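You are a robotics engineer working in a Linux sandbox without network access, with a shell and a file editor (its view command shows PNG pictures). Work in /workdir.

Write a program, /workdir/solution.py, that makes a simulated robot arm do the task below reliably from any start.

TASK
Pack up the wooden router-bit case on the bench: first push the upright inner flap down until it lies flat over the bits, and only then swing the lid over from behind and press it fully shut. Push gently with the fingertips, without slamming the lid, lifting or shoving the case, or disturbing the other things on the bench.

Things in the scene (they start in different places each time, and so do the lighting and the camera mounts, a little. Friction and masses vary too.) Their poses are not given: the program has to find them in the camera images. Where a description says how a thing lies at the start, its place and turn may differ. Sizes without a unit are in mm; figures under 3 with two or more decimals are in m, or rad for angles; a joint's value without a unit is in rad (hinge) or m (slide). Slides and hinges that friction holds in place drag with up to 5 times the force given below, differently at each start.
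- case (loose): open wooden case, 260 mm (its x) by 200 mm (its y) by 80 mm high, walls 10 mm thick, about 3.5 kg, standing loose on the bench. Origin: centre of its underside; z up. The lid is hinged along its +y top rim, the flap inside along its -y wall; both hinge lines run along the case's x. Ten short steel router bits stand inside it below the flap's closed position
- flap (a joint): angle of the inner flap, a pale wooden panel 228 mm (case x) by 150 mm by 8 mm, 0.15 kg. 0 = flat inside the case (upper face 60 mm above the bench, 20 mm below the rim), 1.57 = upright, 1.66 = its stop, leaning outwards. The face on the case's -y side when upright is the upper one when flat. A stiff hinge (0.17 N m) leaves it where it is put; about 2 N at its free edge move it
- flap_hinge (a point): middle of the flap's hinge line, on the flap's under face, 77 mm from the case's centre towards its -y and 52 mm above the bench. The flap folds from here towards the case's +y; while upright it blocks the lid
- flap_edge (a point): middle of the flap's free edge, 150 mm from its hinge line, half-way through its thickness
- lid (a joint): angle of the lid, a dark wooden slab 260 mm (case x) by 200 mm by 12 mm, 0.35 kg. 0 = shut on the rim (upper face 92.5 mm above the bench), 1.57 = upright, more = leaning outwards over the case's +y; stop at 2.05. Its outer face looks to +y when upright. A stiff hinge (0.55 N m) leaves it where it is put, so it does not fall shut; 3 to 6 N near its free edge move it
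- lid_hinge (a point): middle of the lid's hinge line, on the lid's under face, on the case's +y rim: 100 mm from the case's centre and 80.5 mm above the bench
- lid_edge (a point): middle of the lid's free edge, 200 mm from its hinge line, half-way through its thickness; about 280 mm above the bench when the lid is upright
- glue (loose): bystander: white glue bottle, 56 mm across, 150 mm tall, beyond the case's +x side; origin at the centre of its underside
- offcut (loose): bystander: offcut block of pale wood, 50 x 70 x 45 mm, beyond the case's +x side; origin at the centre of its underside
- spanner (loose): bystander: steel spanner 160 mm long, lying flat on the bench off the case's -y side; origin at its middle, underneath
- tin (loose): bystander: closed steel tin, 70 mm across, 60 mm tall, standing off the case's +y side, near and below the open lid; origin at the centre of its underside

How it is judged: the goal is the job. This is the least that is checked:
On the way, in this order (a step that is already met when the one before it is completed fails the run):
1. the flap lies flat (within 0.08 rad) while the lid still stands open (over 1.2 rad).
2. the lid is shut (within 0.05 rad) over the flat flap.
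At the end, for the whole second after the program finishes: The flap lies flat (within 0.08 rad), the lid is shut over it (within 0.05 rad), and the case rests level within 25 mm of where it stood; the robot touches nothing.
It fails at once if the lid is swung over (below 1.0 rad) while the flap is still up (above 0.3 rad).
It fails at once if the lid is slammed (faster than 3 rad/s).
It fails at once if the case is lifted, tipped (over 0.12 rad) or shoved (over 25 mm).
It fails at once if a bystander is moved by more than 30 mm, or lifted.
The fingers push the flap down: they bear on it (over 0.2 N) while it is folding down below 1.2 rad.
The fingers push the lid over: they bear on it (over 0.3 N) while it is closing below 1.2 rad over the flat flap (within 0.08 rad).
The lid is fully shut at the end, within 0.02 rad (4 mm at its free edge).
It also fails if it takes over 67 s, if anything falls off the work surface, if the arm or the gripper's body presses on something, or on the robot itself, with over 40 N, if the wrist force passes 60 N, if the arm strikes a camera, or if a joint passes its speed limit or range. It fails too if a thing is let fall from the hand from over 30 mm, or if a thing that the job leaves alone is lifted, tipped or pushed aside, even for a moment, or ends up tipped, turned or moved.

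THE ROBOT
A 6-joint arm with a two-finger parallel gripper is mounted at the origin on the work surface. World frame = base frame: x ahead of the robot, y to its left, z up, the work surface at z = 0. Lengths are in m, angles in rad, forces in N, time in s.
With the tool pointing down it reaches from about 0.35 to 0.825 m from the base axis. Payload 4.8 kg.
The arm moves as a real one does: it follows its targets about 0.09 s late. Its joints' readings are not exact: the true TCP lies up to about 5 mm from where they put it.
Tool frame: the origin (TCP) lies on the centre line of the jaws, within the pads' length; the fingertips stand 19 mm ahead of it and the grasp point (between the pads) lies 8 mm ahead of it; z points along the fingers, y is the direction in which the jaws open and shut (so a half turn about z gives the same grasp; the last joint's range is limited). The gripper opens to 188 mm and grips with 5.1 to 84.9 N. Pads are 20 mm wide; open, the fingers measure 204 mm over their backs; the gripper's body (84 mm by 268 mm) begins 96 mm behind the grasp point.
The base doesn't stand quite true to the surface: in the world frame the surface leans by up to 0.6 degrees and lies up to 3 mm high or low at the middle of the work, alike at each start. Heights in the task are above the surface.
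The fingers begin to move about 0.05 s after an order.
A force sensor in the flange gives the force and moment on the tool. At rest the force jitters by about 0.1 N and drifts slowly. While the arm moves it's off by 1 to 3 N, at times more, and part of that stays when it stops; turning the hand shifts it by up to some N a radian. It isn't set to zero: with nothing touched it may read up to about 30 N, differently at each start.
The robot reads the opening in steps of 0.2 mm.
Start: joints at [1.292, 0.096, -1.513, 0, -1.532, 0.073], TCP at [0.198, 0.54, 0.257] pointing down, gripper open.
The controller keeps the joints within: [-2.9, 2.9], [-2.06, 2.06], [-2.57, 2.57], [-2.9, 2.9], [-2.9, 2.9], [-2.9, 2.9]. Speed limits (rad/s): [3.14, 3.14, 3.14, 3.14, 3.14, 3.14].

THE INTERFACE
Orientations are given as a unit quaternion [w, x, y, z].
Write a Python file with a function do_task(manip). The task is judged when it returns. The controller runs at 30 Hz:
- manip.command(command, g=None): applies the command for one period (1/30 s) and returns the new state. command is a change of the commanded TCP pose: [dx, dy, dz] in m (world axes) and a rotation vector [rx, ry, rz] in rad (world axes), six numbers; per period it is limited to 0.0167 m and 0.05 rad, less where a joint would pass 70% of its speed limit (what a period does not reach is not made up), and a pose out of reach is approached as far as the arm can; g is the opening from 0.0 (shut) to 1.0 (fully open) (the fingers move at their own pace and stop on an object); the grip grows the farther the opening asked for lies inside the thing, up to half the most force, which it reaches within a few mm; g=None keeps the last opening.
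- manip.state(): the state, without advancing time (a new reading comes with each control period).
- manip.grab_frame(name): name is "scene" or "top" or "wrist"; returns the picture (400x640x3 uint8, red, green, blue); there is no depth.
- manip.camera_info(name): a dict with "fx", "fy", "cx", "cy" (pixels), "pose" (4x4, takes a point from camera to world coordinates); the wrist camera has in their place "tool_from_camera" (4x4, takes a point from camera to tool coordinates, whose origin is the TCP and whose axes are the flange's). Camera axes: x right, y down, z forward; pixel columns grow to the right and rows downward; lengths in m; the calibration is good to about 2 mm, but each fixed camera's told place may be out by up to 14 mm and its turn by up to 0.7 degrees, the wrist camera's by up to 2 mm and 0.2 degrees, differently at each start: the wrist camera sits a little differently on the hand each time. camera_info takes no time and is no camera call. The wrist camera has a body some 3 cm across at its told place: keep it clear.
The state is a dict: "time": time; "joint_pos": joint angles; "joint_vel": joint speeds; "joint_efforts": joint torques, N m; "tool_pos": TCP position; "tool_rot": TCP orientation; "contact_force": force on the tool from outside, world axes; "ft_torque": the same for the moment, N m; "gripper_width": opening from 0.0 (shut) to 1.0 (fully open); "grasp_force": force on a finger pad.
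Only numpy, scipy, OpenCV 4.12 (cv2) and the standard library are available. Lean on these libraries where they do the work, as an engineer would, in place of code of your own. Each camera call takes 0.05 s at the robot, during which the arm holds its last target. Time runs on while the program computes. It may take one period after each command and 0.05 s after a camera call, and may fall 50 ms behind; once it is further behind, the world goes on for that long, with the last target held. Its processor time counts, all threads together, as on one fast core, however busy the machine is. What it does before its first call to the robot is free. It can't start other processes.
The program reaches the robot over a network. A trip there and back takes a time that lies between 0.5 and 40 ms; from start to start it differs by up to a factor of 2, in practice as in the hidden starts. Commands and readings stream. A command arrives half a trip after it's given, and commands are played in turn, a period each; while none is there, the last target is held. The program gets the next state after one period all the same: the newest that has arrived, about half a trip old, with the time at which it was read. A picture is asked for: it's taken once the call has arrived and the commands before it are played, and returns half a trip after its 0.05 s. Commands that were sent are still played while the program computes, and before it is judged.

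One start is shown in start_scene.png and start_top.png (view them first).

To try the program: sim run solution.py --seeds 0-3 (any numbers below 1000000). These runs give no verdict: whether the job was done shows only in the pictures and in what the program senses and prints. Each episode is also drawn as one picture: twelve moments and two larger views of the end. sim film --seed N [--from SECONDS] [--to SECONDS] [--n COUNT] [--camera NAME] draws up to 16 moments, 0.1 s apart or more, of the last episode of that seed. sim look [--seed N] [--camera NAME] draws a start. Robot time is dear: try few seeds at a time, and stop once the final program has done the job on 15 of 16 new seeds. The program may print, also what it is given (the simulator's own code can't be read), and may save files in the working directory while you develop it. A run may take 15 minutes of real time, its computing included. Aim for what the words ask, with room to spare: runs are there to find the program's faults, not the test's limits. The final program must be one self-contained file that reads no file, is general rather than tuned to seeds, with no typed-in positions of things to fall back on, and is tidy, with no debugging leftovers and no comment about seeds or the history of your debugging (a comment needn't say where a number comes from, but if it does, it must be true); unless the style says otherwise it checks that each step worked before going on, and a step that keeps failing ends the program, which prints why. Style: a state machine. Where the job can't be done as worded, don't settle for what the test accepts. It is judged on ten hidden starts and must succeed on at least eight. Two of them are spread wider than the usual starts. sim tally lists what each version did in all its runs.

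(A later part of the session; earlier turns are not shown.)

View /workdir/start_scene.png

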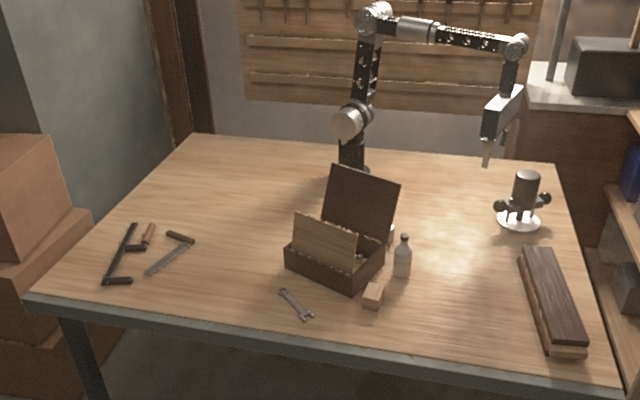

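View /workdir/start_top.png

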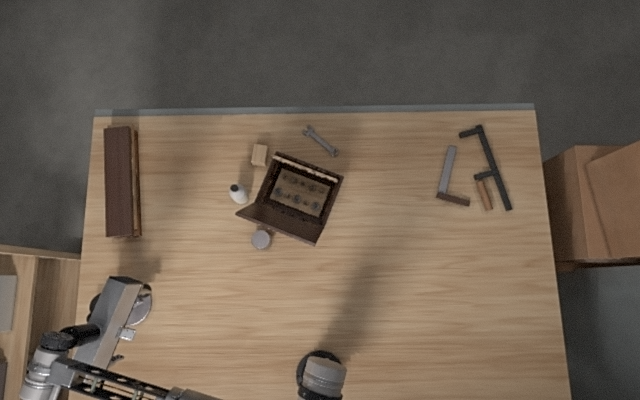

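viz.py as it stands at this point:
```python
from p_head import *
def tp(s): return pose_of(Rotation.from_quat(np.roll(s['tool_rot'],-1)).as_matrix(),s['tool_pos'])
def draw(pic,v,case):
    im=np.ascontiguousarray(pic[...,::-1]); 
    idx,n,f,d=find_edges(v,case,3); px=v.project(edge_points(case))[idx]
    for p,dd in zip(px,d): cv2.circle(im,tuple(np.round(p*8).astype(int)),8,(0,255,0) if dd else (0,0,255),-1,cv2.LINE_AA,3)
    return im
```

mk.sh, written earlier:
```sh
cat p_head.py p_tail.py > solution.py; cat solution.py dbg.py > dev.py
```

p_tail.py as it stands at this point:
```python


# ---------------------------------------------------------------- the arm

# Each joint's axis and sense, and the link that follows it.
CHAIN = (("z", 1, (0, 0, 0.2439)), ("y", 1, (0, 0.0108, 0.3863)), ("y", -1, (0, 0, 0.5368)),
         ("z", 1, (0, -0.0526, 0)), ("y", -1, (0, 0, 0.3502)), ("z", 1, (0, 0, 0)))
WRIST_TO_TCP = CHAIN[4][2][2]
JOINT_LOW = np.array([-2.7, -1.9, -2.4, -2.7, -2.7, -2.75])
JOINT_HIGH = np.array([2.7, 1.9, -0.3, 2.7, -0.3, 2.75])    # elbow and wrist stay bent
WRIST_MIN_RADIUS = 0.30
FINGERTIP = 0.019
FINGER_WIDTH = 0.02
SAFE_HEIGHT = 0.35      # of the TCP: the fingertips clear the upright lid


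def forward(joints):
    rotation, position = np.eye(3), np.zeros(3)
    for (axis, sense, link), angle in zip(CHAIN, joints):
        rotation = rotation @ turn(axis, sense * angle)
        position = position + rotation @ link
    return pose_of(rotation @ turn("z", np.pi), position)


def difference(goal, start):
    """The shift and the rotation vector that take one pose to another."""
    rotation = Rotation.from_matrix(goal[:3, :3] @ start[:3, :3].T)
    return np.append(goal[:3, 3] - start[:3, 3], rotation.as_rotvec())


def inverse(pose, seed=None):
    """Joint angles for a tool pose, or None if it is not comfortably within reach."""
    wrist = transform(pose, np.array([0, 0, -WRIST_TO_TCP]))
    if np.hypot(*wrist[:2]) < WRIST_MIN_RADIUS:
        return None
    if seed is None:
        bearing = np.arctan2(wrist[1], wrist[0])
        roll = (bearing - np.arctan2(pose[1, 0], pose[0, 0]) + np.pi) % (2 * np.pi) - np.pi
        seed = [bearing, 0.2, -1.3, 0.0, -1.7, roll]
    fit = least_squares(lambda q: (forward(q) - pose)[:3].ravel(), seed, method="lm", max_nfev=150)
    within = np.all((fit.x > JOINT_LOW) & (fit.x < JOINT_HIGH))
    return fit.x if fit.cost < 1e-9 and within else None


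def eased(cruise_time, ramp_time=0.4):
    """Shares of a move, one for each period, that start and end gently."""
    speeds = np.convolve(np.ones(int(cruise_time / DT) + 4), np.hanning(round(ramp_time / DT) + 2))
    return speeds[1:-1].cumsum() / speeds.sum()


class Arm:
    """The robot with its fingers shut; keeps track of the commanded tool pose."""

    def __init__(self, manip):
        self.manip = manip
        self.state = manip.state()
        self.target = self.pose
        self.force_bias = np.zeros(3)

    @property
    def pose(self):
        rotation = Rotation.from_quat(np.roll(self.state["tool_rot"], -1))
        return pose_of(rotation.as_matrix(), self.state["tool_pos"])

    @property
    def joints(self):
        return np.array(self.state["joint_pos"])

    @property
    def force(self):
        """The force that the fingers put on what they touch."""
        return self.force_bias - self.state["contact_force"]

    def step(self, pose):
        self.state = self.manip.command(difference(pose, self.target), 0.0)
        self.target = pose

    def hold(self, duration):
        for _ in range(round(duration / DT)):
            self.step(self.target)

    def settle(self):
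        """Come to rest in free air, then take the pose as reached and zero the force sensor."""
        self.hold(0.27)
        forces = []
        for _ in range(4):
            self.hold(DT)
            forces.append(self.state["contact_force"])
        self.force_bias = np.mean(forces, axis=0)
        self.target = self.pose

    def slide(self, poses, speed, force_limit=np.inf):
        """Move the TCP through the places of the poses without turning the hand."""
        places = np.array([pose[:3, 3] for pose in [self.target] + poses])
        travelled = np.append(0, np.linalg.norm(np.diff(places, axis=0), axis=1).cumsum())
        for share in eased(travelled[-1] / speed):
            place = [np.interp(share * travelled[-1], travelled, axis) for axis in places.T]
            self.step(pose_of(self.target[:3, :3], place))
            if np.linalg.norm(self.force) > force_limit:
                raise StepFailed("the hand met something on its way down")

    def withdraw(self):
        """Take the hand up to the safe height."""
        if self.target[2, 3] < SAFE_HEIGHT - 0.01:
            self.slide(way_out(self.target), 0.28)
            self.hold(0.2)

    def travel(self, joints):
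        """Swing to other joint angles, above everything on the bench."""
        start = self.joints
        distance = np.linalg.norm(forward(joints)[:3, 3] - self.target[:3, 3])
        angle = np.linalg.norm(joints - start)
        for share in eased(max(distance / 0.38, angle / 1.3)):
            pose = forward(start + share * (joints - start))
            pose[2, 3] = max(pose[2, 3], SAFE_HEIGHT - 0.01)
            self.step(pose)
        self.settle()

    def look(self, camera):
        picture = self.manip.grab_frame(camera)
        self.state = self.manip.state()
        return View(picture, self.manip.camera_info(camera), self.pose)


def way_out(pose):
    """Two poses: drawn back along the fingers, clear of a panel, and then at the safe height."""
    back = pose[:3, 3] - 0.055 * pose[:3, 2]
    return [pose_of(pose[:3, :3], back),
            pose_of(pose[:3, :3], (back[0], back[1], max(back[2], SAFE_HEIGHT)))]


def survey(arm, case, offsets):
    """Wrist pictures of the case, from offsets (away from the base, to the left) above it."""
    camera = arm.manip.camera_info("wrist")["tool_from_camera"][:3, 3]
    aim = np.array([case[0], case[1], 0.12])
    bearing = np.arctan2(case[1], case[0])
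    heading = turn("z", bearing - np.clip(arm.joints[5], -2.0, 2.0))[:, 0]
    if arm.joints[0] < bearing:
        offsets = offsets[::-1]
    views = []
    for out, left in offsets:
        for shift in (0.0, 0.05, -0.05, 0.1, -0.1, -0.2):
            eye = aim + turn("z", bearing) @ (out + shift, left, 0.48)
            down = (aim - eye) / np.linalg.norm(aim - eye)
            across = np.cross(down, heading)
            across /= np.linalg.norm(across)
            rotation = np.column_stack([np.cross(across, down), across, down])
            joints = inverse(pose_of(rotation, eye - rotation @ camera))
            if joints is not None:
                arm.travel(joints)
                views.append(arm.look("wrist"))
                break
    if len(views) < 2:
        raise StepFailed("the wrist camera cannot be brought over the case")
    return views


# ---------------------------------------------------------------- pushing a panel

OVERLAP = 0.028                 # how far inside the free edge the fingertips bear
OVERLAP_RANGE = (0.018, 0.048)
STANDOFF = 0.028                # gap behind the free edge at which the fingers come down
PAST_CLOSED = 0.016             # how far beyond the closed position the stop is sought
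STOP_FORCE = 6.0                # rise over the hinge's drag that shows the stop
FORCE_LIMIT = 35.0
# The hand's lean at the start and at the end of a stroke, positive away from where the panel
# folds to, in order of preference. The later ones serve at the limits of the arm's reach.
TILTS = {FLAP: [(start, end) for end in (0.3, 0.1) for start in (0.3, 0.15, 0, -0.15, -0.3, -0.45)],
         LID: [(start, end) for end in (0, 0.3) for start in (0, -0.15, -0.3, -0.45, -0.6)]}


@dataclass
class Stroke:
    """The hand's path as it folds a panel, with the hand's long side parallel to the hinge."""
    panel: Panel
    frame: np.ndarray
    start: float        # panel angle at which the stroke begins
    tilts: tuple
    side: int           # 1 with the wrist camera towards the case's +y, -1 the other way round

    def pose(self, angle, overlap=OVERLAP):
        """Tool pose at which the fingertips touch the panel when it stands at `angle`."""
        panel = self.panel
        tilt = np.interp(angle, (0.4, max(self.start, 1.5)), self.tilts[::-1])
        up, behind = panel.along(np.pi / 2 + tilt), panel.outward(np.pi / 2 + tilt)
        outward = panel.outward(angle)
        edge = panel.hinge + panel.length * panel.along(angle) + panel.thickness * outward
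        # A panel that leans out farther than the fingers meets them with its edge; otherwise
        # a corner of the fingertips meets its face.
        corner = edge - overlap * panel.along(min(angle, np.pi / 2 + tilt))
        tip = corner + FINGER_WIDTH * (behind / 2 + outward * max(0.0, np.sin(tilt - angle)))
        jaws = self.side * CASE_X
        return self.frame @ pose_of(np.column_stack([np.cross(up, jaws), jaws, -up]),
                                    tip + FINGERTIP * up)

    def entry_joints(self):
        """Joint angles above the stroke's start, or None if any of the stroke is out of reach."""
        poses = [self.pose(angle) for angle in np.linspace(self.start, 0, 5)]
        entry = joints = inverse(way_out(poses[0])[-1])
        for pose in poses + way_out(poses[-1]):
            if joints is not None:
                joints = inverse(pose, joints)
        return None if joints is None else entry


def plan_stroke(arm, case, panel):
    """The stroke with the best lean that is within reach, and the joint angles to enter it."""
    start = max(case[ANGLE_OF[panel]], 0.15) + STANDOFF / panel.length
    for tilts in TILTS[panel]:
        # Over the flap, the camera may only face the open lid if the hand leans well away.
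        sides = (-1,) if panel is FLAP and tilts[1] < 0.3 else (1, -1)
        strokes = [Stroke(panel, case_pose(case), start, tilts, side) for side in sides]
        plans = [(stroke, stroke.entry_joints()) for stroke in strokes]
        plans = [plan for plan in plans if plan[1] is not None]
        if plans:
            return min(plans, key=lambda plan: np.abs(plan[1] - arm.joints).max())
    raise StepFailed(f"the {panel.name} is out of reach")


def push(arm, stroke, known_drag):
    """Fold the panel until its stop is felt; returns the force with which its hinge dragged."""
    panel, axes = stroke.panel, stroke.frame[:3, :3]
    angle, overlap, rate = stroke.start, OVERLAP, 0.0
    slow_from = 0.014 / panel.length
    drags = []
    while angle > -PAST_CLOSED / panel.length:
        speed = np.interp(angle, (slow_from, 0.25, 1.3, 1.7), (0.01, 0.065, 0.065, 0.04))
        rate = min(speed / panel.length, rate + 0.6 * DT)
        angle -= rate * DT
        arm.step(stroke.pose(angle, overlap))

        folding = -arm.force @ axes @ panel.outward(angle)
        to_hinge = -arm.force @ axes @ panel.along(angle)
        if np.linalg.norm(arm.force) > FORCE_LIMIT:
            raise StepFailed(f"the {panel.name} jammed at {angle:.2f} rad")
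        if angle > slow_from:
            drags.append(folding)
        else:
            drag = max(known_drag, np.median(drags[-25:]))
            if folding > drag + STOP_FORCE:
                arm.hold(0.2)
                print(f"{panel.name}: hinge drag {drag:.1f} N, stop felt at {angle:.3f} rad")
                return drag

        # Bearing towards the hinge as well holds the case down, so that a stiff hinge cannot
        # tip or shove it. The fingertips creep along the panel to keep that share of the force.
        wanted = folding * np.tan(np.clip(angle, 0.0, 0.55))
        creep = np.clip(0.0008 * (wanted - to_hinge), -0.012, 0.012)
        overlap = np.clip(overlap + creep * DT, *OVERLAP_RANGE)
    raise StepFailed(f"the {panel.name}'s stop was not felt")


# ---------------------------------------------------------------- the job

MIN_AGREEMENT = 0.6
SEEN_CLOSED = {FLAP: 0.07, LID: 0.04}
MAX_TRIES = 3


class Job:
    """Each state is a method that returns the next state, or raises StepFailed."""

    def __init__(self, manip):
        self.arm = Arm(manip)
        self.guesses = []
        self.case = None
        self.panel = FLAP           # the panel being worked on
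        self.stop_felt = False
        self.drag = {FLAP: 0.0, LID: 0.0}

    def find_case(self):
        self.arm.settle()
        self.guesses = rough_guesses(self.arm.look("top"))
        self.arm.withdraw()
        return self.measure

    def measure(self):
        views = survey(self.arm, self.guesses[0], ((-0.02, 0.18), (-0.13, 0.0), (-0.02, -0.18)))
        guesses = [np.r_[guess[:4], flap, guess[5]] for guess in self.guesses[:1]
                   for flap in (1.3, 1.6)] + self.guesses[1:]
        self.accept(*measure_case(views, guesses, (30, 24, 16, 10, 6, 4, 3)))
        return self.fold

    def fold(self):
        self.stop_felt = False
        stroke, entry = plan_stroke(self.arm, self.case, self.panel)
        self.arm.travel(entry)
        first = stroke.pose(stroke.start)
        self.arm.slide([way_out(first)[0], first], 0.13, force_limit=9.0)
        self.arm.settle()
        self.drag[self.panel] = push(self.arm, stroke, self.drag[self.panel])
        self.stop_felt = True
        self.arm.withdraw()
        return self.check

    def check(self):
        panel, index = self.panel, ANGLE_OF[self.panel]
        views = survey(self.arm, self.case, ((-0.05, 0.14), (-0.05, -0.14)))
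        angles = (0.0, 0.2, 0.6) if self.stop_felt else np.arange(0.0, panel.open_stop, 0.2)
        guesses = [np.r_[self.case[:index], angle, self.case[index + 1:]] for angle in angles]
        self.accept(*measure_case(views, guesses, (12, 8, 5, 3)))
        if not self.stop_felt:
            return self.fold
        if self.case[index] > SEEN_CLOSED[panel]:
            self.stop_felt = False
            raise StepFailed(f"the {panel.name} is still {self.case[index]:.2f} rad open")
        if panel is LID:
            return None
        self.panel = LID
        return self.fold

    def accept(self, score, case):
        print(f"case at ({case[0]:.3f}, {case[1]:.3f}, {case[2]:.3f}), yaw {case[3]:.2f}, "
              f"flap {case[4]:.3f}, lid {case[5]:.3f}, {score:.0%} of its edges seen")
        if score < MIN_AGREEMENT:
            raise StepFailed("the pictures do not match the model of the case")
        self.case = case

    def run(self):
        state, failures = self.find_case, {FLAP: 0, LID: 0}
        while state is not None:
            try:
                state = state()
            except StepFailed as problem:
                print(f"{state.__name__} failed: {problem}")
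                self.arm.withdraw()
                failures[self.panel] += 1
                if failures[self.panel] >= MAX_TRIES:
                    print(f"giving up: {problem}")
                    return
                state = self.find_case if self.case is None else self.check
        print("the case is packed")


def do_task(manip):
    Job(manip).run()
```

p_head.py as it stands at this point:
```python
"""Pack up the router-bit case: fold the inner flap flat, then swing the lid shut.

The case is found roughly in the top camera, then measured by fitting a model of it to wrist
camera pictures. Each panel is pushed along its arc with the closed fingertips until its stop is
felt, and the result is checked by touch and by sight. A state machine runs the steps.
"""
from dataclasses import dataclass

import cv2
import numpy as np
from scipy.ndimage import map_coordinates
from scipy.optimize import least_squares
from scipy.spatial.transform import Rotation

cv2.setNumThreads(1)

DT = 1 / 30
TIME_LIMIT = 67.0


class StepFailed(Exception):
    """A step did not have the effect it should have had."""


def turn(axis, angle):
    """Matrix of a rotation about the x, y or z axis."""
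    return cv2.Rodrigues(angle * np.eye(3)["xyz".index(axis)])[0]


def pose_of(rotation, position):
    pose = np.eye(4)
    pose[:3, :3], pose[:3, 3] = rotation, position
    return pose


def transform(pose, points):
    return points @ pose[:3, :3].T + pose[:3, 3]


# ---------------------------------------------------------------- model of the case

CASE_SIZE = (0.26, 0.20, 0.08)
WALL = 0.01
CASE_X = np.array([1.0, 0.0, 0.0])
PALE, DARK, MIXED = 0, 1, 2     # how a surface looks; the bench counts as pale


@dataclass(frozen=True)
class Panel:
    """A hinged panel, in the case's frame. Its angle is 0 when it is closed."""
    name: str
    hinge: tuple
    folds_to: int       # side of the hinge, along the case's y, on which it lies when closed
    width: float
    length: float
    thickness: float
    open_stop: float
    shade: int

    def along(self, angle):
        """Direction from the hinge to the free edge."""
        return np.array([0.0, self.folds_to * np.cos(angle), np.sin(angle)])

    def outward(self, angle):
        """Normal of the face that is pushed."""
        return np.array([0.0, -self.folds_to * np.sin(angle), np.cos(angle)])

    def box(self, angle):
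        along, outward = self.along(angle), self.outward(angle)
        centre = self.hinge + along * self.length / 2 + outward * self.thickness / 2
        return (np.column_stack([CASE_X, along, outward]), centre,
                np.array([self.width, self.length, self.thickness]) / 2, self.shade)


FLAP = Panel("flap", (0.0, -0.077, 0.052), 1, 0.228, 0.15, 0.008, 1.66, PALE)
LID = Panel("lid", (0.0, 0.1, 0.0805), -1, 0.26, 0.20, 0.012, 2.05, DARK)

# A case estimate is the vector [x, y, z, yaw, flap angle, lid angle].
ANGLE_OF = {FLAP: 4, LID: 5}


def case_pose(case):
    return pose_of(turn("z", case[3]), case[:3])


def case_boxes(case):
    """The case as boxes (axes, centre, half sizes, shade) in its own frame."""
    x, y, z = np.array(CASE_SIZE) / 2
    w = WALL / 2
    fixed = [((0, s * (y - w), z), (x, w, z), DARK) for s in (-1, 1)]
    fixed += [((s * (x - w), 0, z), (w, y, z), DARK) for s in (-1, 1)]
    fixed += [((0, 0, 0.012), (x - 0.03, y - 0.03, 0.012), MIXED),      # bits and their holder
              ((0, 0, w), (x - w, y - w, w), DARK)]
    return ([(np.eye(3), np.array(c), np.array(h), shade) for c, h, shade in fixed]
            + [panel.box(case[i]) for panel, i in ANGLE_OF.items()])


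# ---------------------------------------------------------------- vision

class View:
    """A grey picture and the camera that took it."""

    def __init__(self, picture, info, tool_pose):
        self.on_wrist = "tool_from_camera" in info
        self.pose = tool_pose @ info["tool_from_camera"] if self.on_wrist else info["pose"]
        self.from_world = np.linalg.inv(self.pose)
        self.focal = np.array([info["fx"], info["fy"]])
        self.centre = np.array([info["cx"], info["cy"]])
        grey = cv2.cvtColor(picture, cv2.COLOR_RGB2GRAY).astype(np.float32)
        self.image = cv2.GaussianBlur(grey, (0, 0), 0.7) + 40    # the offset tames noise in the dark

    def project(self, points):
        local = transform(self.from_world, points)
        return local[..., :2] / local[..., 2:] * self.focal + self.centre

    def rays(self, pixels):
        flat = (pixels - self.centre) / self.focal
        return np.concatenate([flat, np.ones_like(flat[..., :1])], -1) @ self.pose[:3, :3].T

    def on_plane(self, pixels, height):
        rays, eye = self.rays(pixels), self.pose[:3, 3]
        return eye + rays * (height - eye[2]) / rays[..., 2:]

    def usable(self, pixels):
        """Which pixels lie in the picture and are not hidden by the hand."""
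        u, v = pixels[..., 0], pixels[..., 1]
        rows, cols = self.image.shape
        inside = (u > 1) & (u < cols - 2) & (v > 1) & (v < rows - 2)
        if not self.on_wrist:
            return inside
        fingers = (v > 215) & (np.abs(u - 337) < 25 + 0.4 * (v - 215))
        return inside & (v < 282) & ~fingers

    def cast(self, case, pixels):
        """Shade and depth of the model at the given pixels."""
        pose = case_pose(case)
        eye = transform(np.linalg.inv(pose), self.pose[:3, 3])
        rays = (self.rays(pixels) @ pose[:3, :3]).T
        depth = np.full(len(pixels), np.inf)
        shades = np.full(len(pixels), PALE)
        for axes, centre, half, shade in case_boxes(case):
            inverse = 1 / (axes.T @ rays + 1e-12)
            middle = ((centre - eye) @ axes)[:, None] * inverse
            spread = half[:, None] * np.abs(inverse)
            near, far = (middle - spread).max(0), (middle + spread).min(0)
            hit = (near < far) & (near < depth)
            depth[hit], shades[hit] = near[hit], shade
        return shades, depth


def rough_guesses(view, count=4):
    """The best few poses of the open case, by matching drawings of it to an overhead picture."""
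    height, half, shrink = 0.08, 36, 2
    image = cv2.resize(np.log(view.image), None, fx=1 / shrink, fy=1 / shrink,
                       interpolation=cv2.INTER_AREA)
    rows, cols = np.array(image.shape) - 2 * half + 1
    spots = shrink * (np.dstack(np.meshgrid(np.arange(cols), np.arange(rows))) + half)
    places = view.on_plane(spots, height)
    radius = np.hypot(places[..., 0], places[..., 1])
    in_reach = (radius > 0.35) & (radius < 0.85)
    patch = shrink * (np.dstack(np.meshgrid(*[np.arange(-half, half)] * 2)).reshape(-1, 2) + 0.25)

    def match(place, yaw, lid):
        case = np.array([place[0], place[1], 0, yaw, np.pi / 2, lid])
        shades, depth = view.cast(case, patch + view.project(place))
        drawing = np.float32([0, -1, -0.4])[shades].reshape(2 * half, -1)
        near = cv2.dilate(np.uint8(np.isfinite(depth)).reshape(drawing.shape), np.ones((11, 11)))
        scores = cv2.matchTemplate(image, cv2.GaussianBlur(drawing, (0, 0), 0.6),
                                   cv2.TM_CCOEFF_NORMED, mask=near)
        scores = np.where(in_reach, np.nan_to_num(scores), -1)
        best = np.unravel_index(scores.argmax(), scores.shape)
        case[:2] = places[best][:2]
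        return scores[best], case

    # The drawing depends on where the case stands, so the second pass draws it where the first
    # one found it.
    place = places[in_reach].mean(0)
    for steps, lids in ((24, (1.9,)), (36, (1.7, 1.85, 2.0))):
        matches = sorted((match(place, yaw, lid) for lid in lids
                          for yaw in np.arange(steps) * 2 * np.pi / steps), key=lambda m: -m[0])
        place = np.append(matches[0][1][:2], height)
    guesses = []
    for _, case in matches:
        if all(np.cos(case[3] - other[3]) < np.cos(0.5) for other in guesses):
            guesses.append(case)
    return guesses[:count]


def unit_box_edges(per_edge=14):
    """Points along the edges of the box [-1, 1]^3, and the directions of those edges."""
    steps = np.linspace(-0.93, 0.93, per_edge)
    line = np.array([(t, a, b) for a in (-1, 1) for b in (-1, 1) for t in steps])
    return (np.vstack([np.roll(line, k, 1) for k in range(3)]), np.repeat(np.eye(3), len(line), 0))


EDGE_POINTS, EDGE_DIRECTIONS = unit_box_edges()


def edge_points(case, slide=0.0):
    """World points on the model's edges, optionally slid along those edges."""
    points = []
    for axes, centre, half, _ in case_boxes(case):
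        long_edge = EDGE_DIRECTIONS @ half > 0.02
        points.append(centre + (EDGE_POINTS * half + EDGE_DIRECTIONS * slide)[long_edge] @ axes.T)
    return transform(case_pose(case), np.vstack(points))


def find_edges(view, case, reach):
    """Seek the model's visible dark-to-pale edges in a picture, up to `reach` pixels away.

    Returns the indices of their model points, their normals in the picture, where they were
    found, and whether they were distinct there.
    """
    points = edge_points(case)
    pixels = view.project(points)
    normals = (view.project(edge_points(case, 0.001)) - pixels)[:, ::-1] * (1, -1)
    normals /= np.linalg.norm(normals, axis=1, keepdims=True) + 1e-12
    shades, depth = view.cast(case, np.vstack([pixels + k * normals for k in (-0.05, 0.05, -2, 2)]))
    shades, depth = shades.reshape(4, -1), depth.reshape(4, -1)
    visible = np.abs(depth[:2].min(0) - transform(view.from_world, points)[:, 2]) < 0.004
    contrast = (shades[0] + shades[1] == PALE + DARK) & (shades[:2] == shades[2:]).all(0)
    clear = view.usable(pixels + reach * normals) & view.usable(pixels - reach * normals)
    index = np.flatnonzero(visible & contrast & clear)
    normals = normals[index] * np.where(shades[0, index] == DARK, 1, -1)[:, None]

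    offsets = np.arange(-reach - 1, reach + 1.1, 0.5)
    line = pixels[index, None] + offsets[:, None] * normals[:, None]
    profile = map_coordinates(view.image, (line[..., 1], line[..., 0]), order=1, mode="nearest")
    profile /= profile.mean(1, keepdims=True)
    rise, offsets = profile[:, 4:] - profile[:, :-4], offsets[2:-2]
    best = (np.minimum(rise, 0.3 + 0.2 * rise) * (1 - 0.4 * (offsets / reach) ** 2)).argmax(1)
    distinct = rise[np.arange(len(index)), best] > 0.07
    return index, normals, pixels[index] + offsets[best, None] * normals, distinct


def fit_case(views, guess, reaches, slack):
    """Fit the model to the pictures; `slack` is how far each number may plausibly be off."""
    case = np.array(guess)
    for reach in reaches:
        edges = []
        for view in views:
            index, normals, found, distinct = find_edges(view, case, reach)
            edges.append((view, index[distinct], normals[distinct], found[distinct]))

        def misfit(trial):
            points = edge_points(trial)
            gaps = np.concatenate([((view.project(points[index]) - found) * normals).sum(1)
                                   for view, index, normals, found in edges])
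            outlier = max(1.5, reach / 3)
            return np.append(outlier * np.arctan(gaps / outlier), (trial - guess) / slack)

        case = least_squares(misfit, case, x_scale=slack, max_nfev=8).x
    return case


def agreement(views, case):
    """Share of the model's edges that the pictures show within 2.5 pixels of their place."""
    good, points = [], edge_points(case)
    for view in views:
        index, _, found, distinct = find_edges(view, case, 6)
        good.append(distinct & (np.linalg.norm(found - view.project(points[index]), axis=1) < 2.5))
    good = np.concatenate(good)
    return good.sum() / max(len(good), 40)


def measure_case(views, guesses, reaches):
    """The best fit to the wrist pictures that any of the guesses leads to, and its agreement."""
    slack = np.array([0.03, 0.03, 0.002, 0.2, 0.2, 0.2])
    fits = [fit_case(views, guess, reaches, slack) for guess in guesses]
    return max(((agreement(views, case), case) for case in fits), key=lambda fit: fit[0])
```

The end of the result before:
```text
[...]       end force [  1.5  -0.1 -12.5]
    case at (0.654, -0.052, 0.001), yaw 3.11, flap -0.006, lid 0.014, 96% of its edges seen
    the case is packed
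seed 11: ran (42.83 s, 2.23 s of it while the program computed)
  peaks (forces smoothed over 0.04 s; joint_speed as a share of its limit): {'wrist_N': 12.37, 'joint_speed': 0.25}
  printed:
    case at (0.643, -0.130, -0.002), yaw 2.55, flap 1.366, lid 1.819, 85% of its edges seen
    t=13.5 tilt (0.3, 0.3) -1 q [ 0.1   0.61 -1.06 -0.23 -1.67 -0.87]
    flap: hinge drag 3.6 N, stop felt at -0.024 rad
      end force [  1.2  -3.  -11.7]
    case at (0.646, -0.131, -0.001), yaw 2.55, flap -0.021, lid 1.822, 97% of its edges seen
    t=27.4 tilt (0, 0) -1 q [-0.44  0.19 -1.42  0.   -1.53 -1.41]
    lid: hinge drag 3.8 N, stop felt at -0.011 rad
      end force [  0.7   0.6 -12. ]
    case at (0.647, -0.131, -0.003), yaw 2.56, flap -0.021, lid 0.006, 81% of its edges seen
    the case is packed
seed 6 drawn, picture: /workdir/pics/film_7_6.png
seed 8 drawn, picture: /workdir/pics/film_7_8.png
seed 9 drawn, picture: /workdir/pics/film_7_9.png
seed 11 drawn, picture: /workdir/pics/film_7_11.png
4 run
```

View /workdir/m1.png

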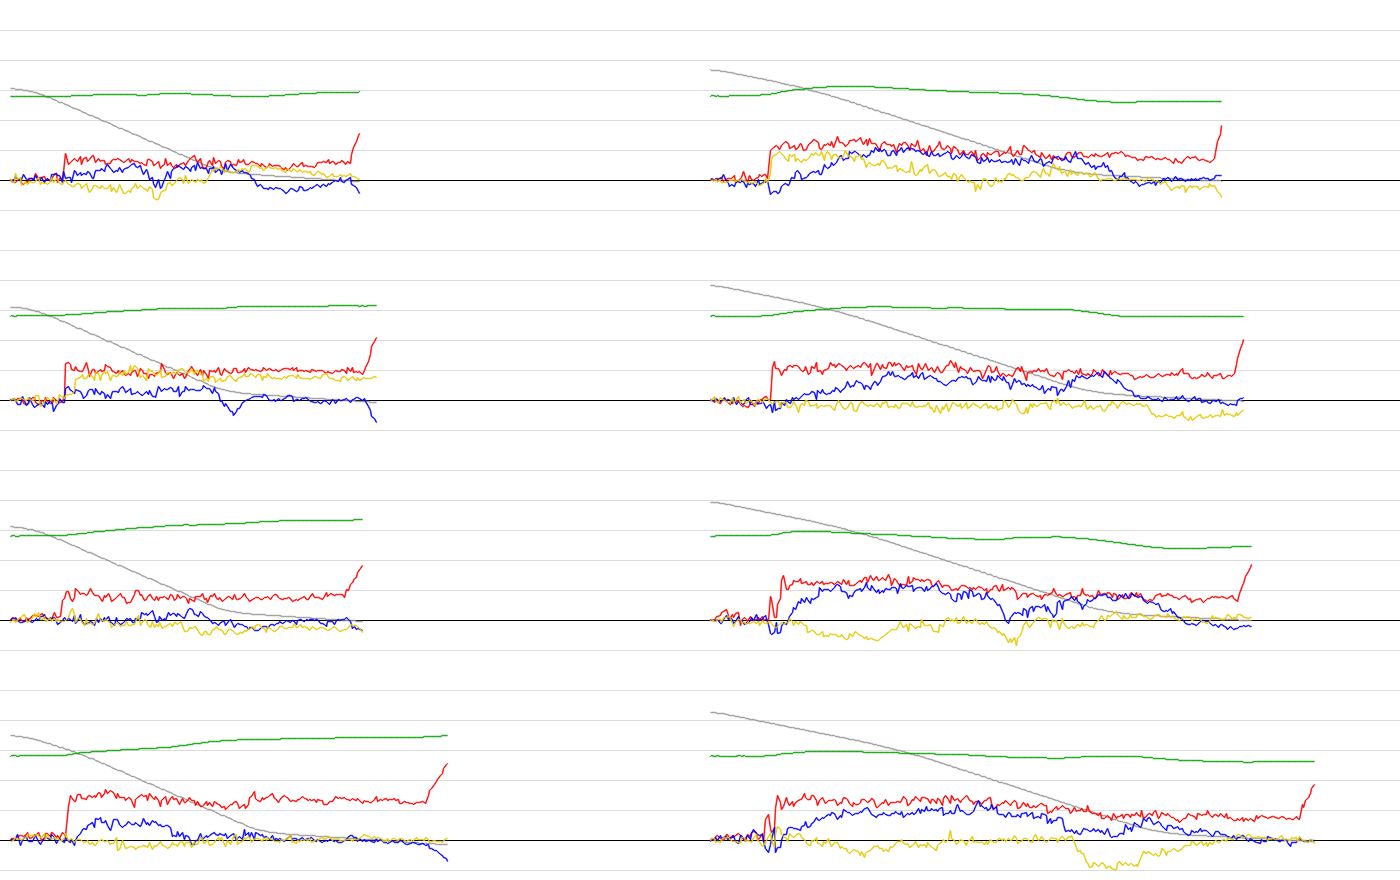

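```bash
cd /workdir; cat > t4.py <<'E'
from viz import *
import pickle,glob
o=[]
for f in sorted(glob.glob('data/r_*'))[-4:]:
    log,fr,pu=pickle.load(open(f,'rb'))
    C=np.array([l[0] for l in log]);print('max step',np.linalg.norm(C[:,:3],axis=1).max(),np.linalg.norm(C[:,3:],axis=1).max())
    V=[View(x[1],x[2],tp(x[3])) for x in fr]
    g=rough_guesses(V[0]);a,c=measure_case(V[1:4],g[:1],(30,24,16,10,6,4,3));print(a,c.round(3),[round(measure_case(V[1:4],[x],(30,24,16,10,6,4,3))[0],2) for x in g])
    c2=c.copy();c2[4:]=0;a,c2=measure_case(V[6:8],[c2],(12,8,5,3));print(a,c2.round(3))
    for i in (1,2,3,6,7): print('   ',np.abs(fr[i][3]['joint_vel']).max().round(3),end='')
    o.append(np.hstack([draw(fr[i][1],V[i],c if i<4 else c2)[:280,150:510] for i in (1,2,3,6,7)]))
cv2.imwrite('m1.png',np.vstack(o))
E
python3 t4.py; sim film --seed 9 --from 13 --to 40 --n 16
```

View /workdir/m1.png

View /workdir/pics/part_9_0.png

```text
max step 0.01214379895186562 0.05104780976335459
0.8040540540540541 [4.940e-01 8.600e-02 1.000e-03 3.994e+00 1.339e+00 1.697e+00] [np.float64(0.8), np.float64(0.19), np.float64(0.25), np.float64(0.44)]
0.8333333333333334 [ 4.980e-01  8.700e-02 -2.000e-03  3.997e+00  0.000e+00  3.600e-02]
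    0.003    0.008    0.005    0.001    0.014max step 0.011989904293660456 0.0322459653881833
0.9889867841409692 [5.270e-01 1.710e-01 2.000e-03 5.023e+00 1.362e+00 1.753e+00] [np.float64(0.99), np.float64(0.21), np.float64(0.17), np.float64(0.2)]
0.993421052631579 [ 5.260e-01  1.710e-01  2.000e-03  5.026e+00  0.000e+00 -3.000e-03]
    0.002    0.006    0.005    0.002    0.011max step 0.01259716248309737 0.03913649220314784
0.8505747126436781 [ 6.430e-01 -1.300e-01 -2.000e-03  2.549e+00  1.366e+00  1.819e+00] [np.float64(0.85), np.float64(0.35), np.float64(0.37), np.float64(0.01)]
0.7821782178217822 [ 0.647 -0.131 -0.004  2.557  0.     0.013]
    0.006    0.005    0.011    0.004    0.046max step 0.012447707054281493 0.048646379639000946
0.911504424778761 [ 6.500e-01 -5.600e-02 -1.000e-03  3.108e+00  1.553e+00  1.990e+00] [np.float64(0.91), np.float64(0.18), np.float64(0.09), np.float64(0.18)]
0.9553571428571429 [ 0.653 -0.052 -0.     3.107  0.     0.02 ]
    0.005    0.008    0.014    0.01    0.072picture: /workdir/pics/part_1_9.png
```

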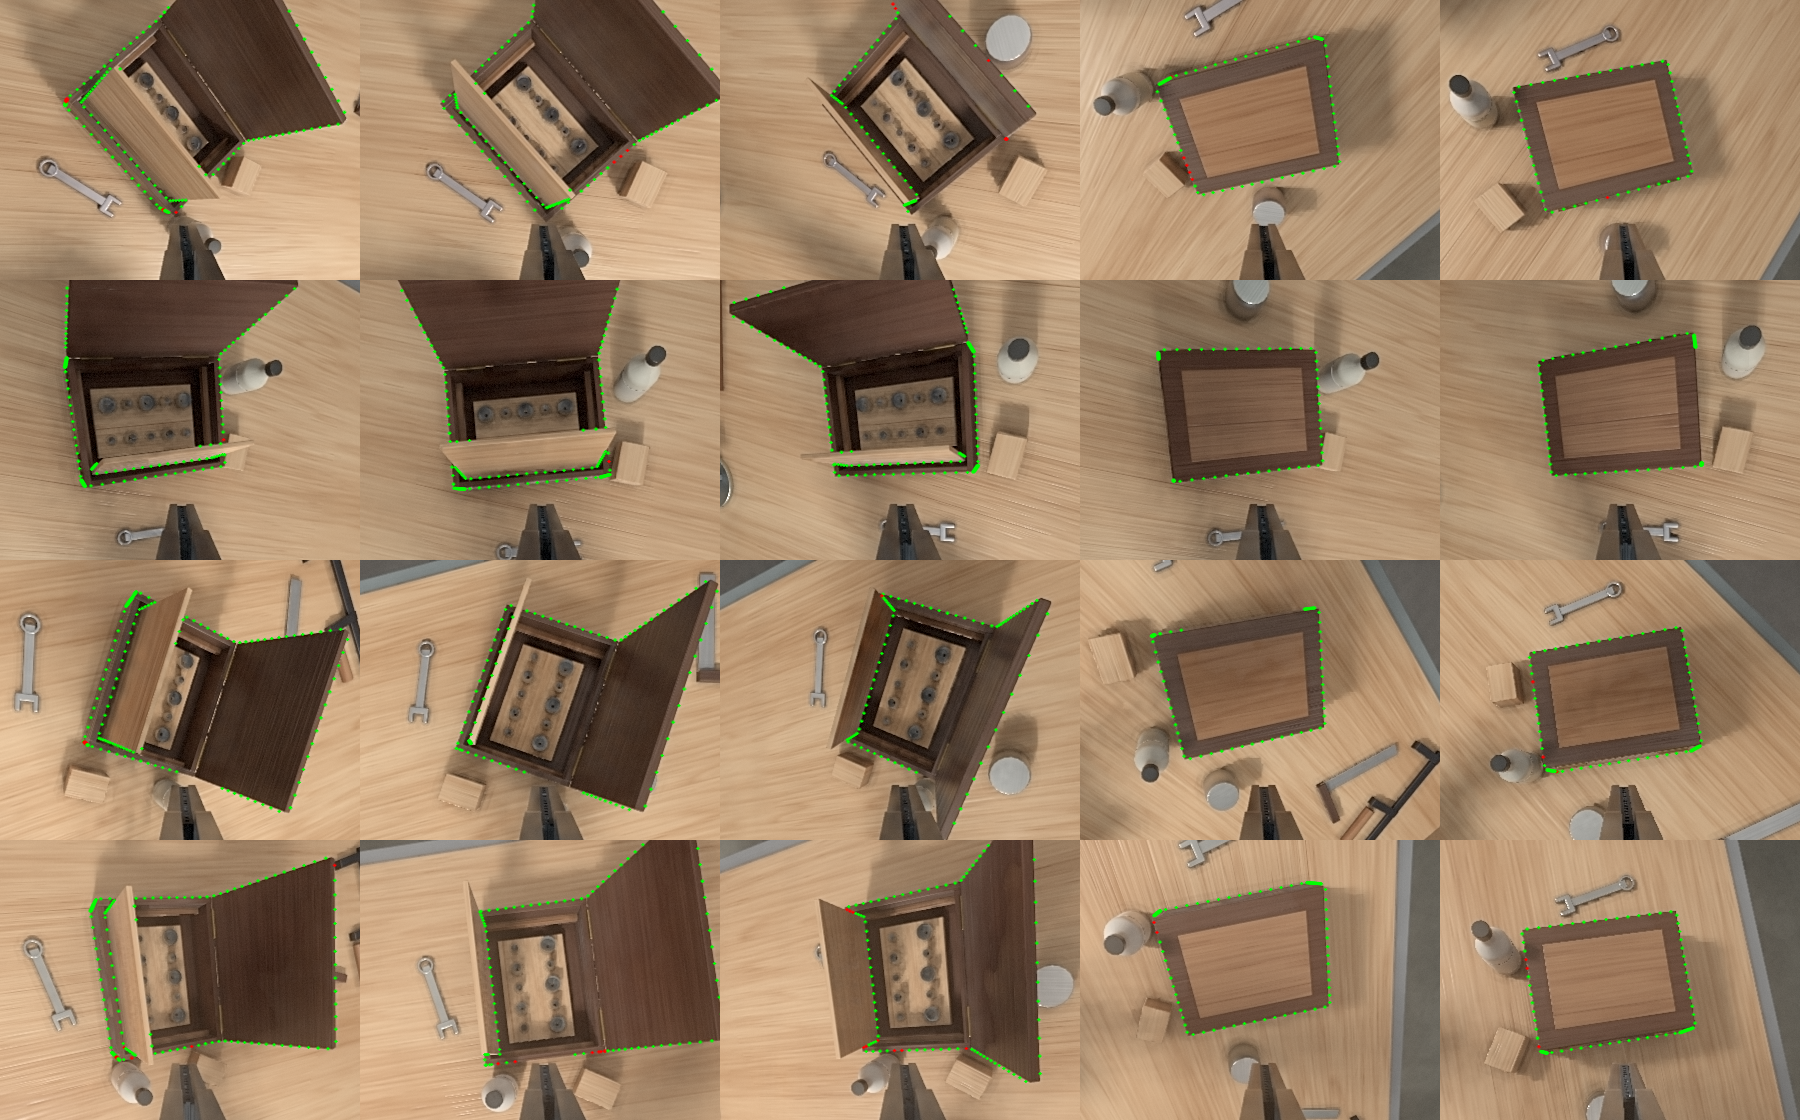

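```text
The path /workdir/pics/part_9_0.png does not exist. Please provide a valid path.
```

```bash
cd /workdir; python3 - <<'E'
def rep(a,b):
    global s
    assert s.count(a)==1,a
    s=s.replace(a,b)
s=open('p_tail.py').read()
rep("distance / 0.38, angle / 1.3","distance / 0.38, angle / 1.15")
rep("PAST_CLOSED = 0.016             # how far beyond the closed position the stop is sought\n",
"SLOW_GAP = 0.014                # gap at the free edge from which the stop is felt for\nCLOSED_GAP = 0.007              # a stop felt at a wider gap than this is an obstacle\nPAST_CLOSED = 0.024             # how far beyond the closed position the stop is sought\n")
rep('''def push(arm, stroke, known_drag):
    """Fold the panel until its stop is felt; returns the force with which its hinge dragged."""''','''def push(arm, stroke, stop_force):
    """Fold the panel until the force rises over its hinge's drag by `stop_force`."""''')
rep("slow_from = 0.014 /","slow_from = SLOW_GAP /")
a=s.index("        else:\n            drag = max");b=s.index("\n        # Bearing towards")
s=s[:a]+'''        elif folding > np.median(drags[-25:]) + stop_force:
            arm.hold(0.2)
            if angle > CLOSED_GAP / panel.length:
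                raise StepFailed(f"the {panel.name} stopped short, at {angle:.3f} rad")
            print(f"{panel.name}: stop felt at {angle:.3f} rad with {folding:.1f} N")
            return
'''+s[b:]
a=s.index("MIN_AGREEMENT =")
s=s[:a]+'''MIN_AGREEMENT = 0.6
SEEN_CLOSED = 0.075     # rad; sight is the coarse check of a closed panel, touch the fine one
MAX_TRIES = 3
TIME_FOR_A_TRY = 12.0


class Job:
    """Each state is a method that returns the next state, or raises StepFailed.

    find_case -> measure -> fold (flap) -> check -> fold (lid) -> check -> done. After a failure
    the hand withdraws and the case is looked at again.
    """

    def __init__(self, manip):
        self.arm = Arm(manip)
        self.guesses = []
        self.case = None
        self.panel = FLAP       # the panel being worked on
        self.stop_felt = False
        self.failures = 0       # since work on this panel began

    def find_case(self):
        self.arm.settle()
        self.guesses = rough_guesses(self.arm.look("top"))
        self.arm.withdraw()
        return self.measure

    def measure(self):
        guess = self.guesses[self.failures]
        views = survey(self.arm, guess, ((-0.02, 0.18), (-0.13, 0.0), (-0.02, -0.18)))
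        starts = [with_angle(guess, FLAP, 1.3)] + self.guesses
        self.accept(*measure_case(views, starts, (30, 24, 16, 10, 6, 4, 3)))
        return self.fold

    def fold(self):
        stroke, entry = plan_stroke(self.arm, self.case, self.panel)
        first = stroke.pose(stroke.start)
        self.arm.travel(entry)
        self.arm.slide([way_out(first)[0], first], 0.13, force_limit=9.0)
        self.arm.settle()
        push(self.arm, stroke, STOP_FORCE * (1 + 0.6 * self.failures))
        self.stop_felt = True
        self.arm.withdraw()
        return self.check

    def check(self):
        panel = self.panel
        out = -0.05 - 0.05 * self.failures
        views = survey(self.arm, self.case, ((out, 0.14), (out, -0.14)))
        angles = (0.0, 0.2, 0.6) if self.stop_felt else np.arange(0.0, panel.open_stop, 0.15)
        starts = [with_angle(self.case, panel, angle) for angle in angles]
        self.accept(*measure_case(views, starts, (12, 8, 5, 3)))
        if not self.stop_felt:
            return self.fold
        self.stop_felt = False
        angle = self.case[ANGLE_OF[panel]]
        if angle > SEEN_CLOSED:
            raise StepFailed(f"the {panel.name} is still {angle:.2f} rad open")
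        if panel is LID:
            return None
        self.panel, self.failures = LID, 0
        return self.fold

    def accept(self, score, case):
        print(f"case at ({case[0]:.3f}, {case[1]:.3f}, {case[2]:.3f}), yaw {case[3]:.2f}, "
              f"flap {case[4]:.3f}, lid {case[5]:.3f}, {score:.0%} of its edges seen")
        if score < MIN_AGREEMENT:
            raise StepFailed("the pictures do not match the model of the case")
        self.case = case

    def run(self):
        state = self.find_case
        while state is not None:
            try:
                state = state()
            except StepFailed as problem:
                print(f"{state.__name__} failed: {problem}")
                self.arm.withdraw()
                self.failures += 1
                if self.failures >= MAX_TRIES:
                    print(f"giving up after {self.failures} tries: {problem}")
                    return
                if self.arm.state["time"] > TIME_LIMIT - TIME_FOR_A_TRY:
                    print(f"giving up, with no time for another try: {problem}")
                    return
                state = self.measure if self.case is None else self.check
        print("the case is packed")


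def do_task(manip):
    Job(manip).run()
'''
open('p_tail.py','w').write(s)
s=open('p_head.py').read()
rep('''def case_boxes''','''def with_angle(case, panel, angle):
    changed = case.copy()
    changed[ANGLE_OF[panel]] = angle
    return changed


def case_boxes''')
open('p_head.py','w').write(s)
E
sh mk.sh
for s in $(seq 100 147); do f=$(sim look --seed $s --camera top | cut -d' ' -f2); cp $f data/top_$s.png; done
cat > t5.py <<'E'
from viz import *
import pickle,glob
info=pickle.load(open(sorted(glob.glob('data/p_*'))[0],'rb'))[1][1][2]
out=[]
for i in range(100,148):
    pic=cv2.imread(f'data/top_{i}.png')[...,::-1].copy();v=View(pic,info,None)
    g=rough_guesses(v);print(i,g[0].round(2),round(np.hypot(*g[0][:2]),2))
    out.append(cv2.putText(draw(pic,v,g[0])[95:295,195:445].copy(),str(i),(2,195),0,.5,(255,255,255)))
cv2.imwrite('m1.png',np.vstack([np.hstack(out[i:i+8]) for i in range(0,48,8)]))
E
python3 t5.py
```

View /workdir/m1.png

View /workdir/pics/part_1_9.png

```text
100 [0.58 0.01 0.   2.97 1.57 1.7 ] 0.58
101 [ 0.68 -0.15  0.    3.67  1.57  1.7 ] 0.69
102 [ 0.61 -0.    0.    2.62  1.57  2.  ] 0.61
103 [ 0.51 -0.18  0.    3.49  1.57  1.7 ] 0.54
104 [ 0.57 -0.08  0.    0.52  1.57  2.  ] 0.57
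105 [0.62 0.02 0.   1.05 1.57 1.85] 0.62
106 [ 0.6  -0.26  0.    2.97  1.57  1.85] 0.65
107 [ 0.59 -0.13  0.    6.11  1.57  1.85] 0.61
108 [0.58 0.06 0.   0.17 1.57 1.7 ] 0.59
109 [ 0.64 -0.07  0.    2.44  1.57  2.  ] 0.64
110 [ 0.57 -0.11  0.    0.35  1.57  1.85] 0.58
111 [ 0.48 -0.18  0.    4.54  1.57  1.85] 0.52
112 [0.53 0.07 0.   5.41 1.57 1.7 ] 0.53
113 [ 0.5  -0.14  0.    0.17  1.57  2.  ] 0.52
114 [ 0.57 -0.23  0.    1.57  1.57  1.85] 0.62
115 [ 0.68 -0.07  0.    0.52  1.57  2.  ] 0.68
116 [0.49 0.17 0.   0.7  1.57 1.7 ] 0.52
117 [ 0.53 -0.06  0.    3.32  1.57  1.85] 0.53
118 [ 0.64 -0.02  0.    0.87  1.57  1.85] 0.64
119 [0.68 0.05 0.   2.97 1.57 2.  ] 0.68
120 [ 0.53 -0.15  0.    4.89  1.57  1.7 ] 0.55
121 [ 0.5  -0.02  0.    5.41  1.57  1.85] 0.5
122 [ 0.62 -0.09  0.    3.14  1.57  1.85] 0.63
123 [ 0.61 -0.18  0.    2.27  1.57  1.85] 0.64
124 [0.55 0.45 0.   5.93 1.57 2.  ] 0.71
125 [ 0.66 -0.2   0.    0.    1.57  1.85] 0.69
126 [0.54 0.2  0.   2.62 1.57 2.  ] 0.58
127 [ 0.57 -0.18  0.    0.7   1.57  1.85] 0.59
128 [0.56 0.53 0.   5.76 1.57 2.  ] 0.77
129 [ 0.44 -0.15  0.    5.93  1.57  2.  ] 0.47
130 [ 0.48 -0.19  0.    5.76  1.57  1.7 ] 0.51
131 [ 0.67 -0.09  0.    1.22  1.57  2.  ] 0.68
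132 [0.51 0.07 0.   4.89 1.57 1.7 ] 0.51
133 [0.58 0.06 0.   2.97 1.57 1.7 ] 0.58
134 [0.58 0.09 0.   3.14 1.57 2.  ] 0.59
135 [ 0.64 -0.03  0.    5.93  1.57  1.7 ] 0.64
136 [ 0.55 -0.04  0.    4.01  1.57  2.  ] 0.55
137 [ 0.55 -0.22  0.    2.97  1.57  1.7 ] 0.59
138 [0.55 0.19 0.   5.06 1.57 1.7 ] 0.58
139 [0.32 0.31 0.   3.67 1.57 2.  ] 0.44
140 [ 0.59 -0.08  0.    2.27  1.57  2.  ] 0.6
141 [0.49 0.21 0.   5.24 1.57 1.7 ] 0.53
142 [ 0.63 -0.03  0.    3.14  1.57  2.  ] 0.63
143 [0.67 0.04 0.   0.35 1.57 2.  ] 0.67
144 [ 0.54 -0.16  0.    1.57  1.57  1.7 ] 0.56
145 [ 0.58 -0.09  0.    1.75  1.57  1.7 ] 0.59
146 [ 0.56 -0.08  0.    2.79  1.57  1.7 ] 0.57
147 [0.62 0.07 0.   1.92 1.57 1.7 ] 0.62
```

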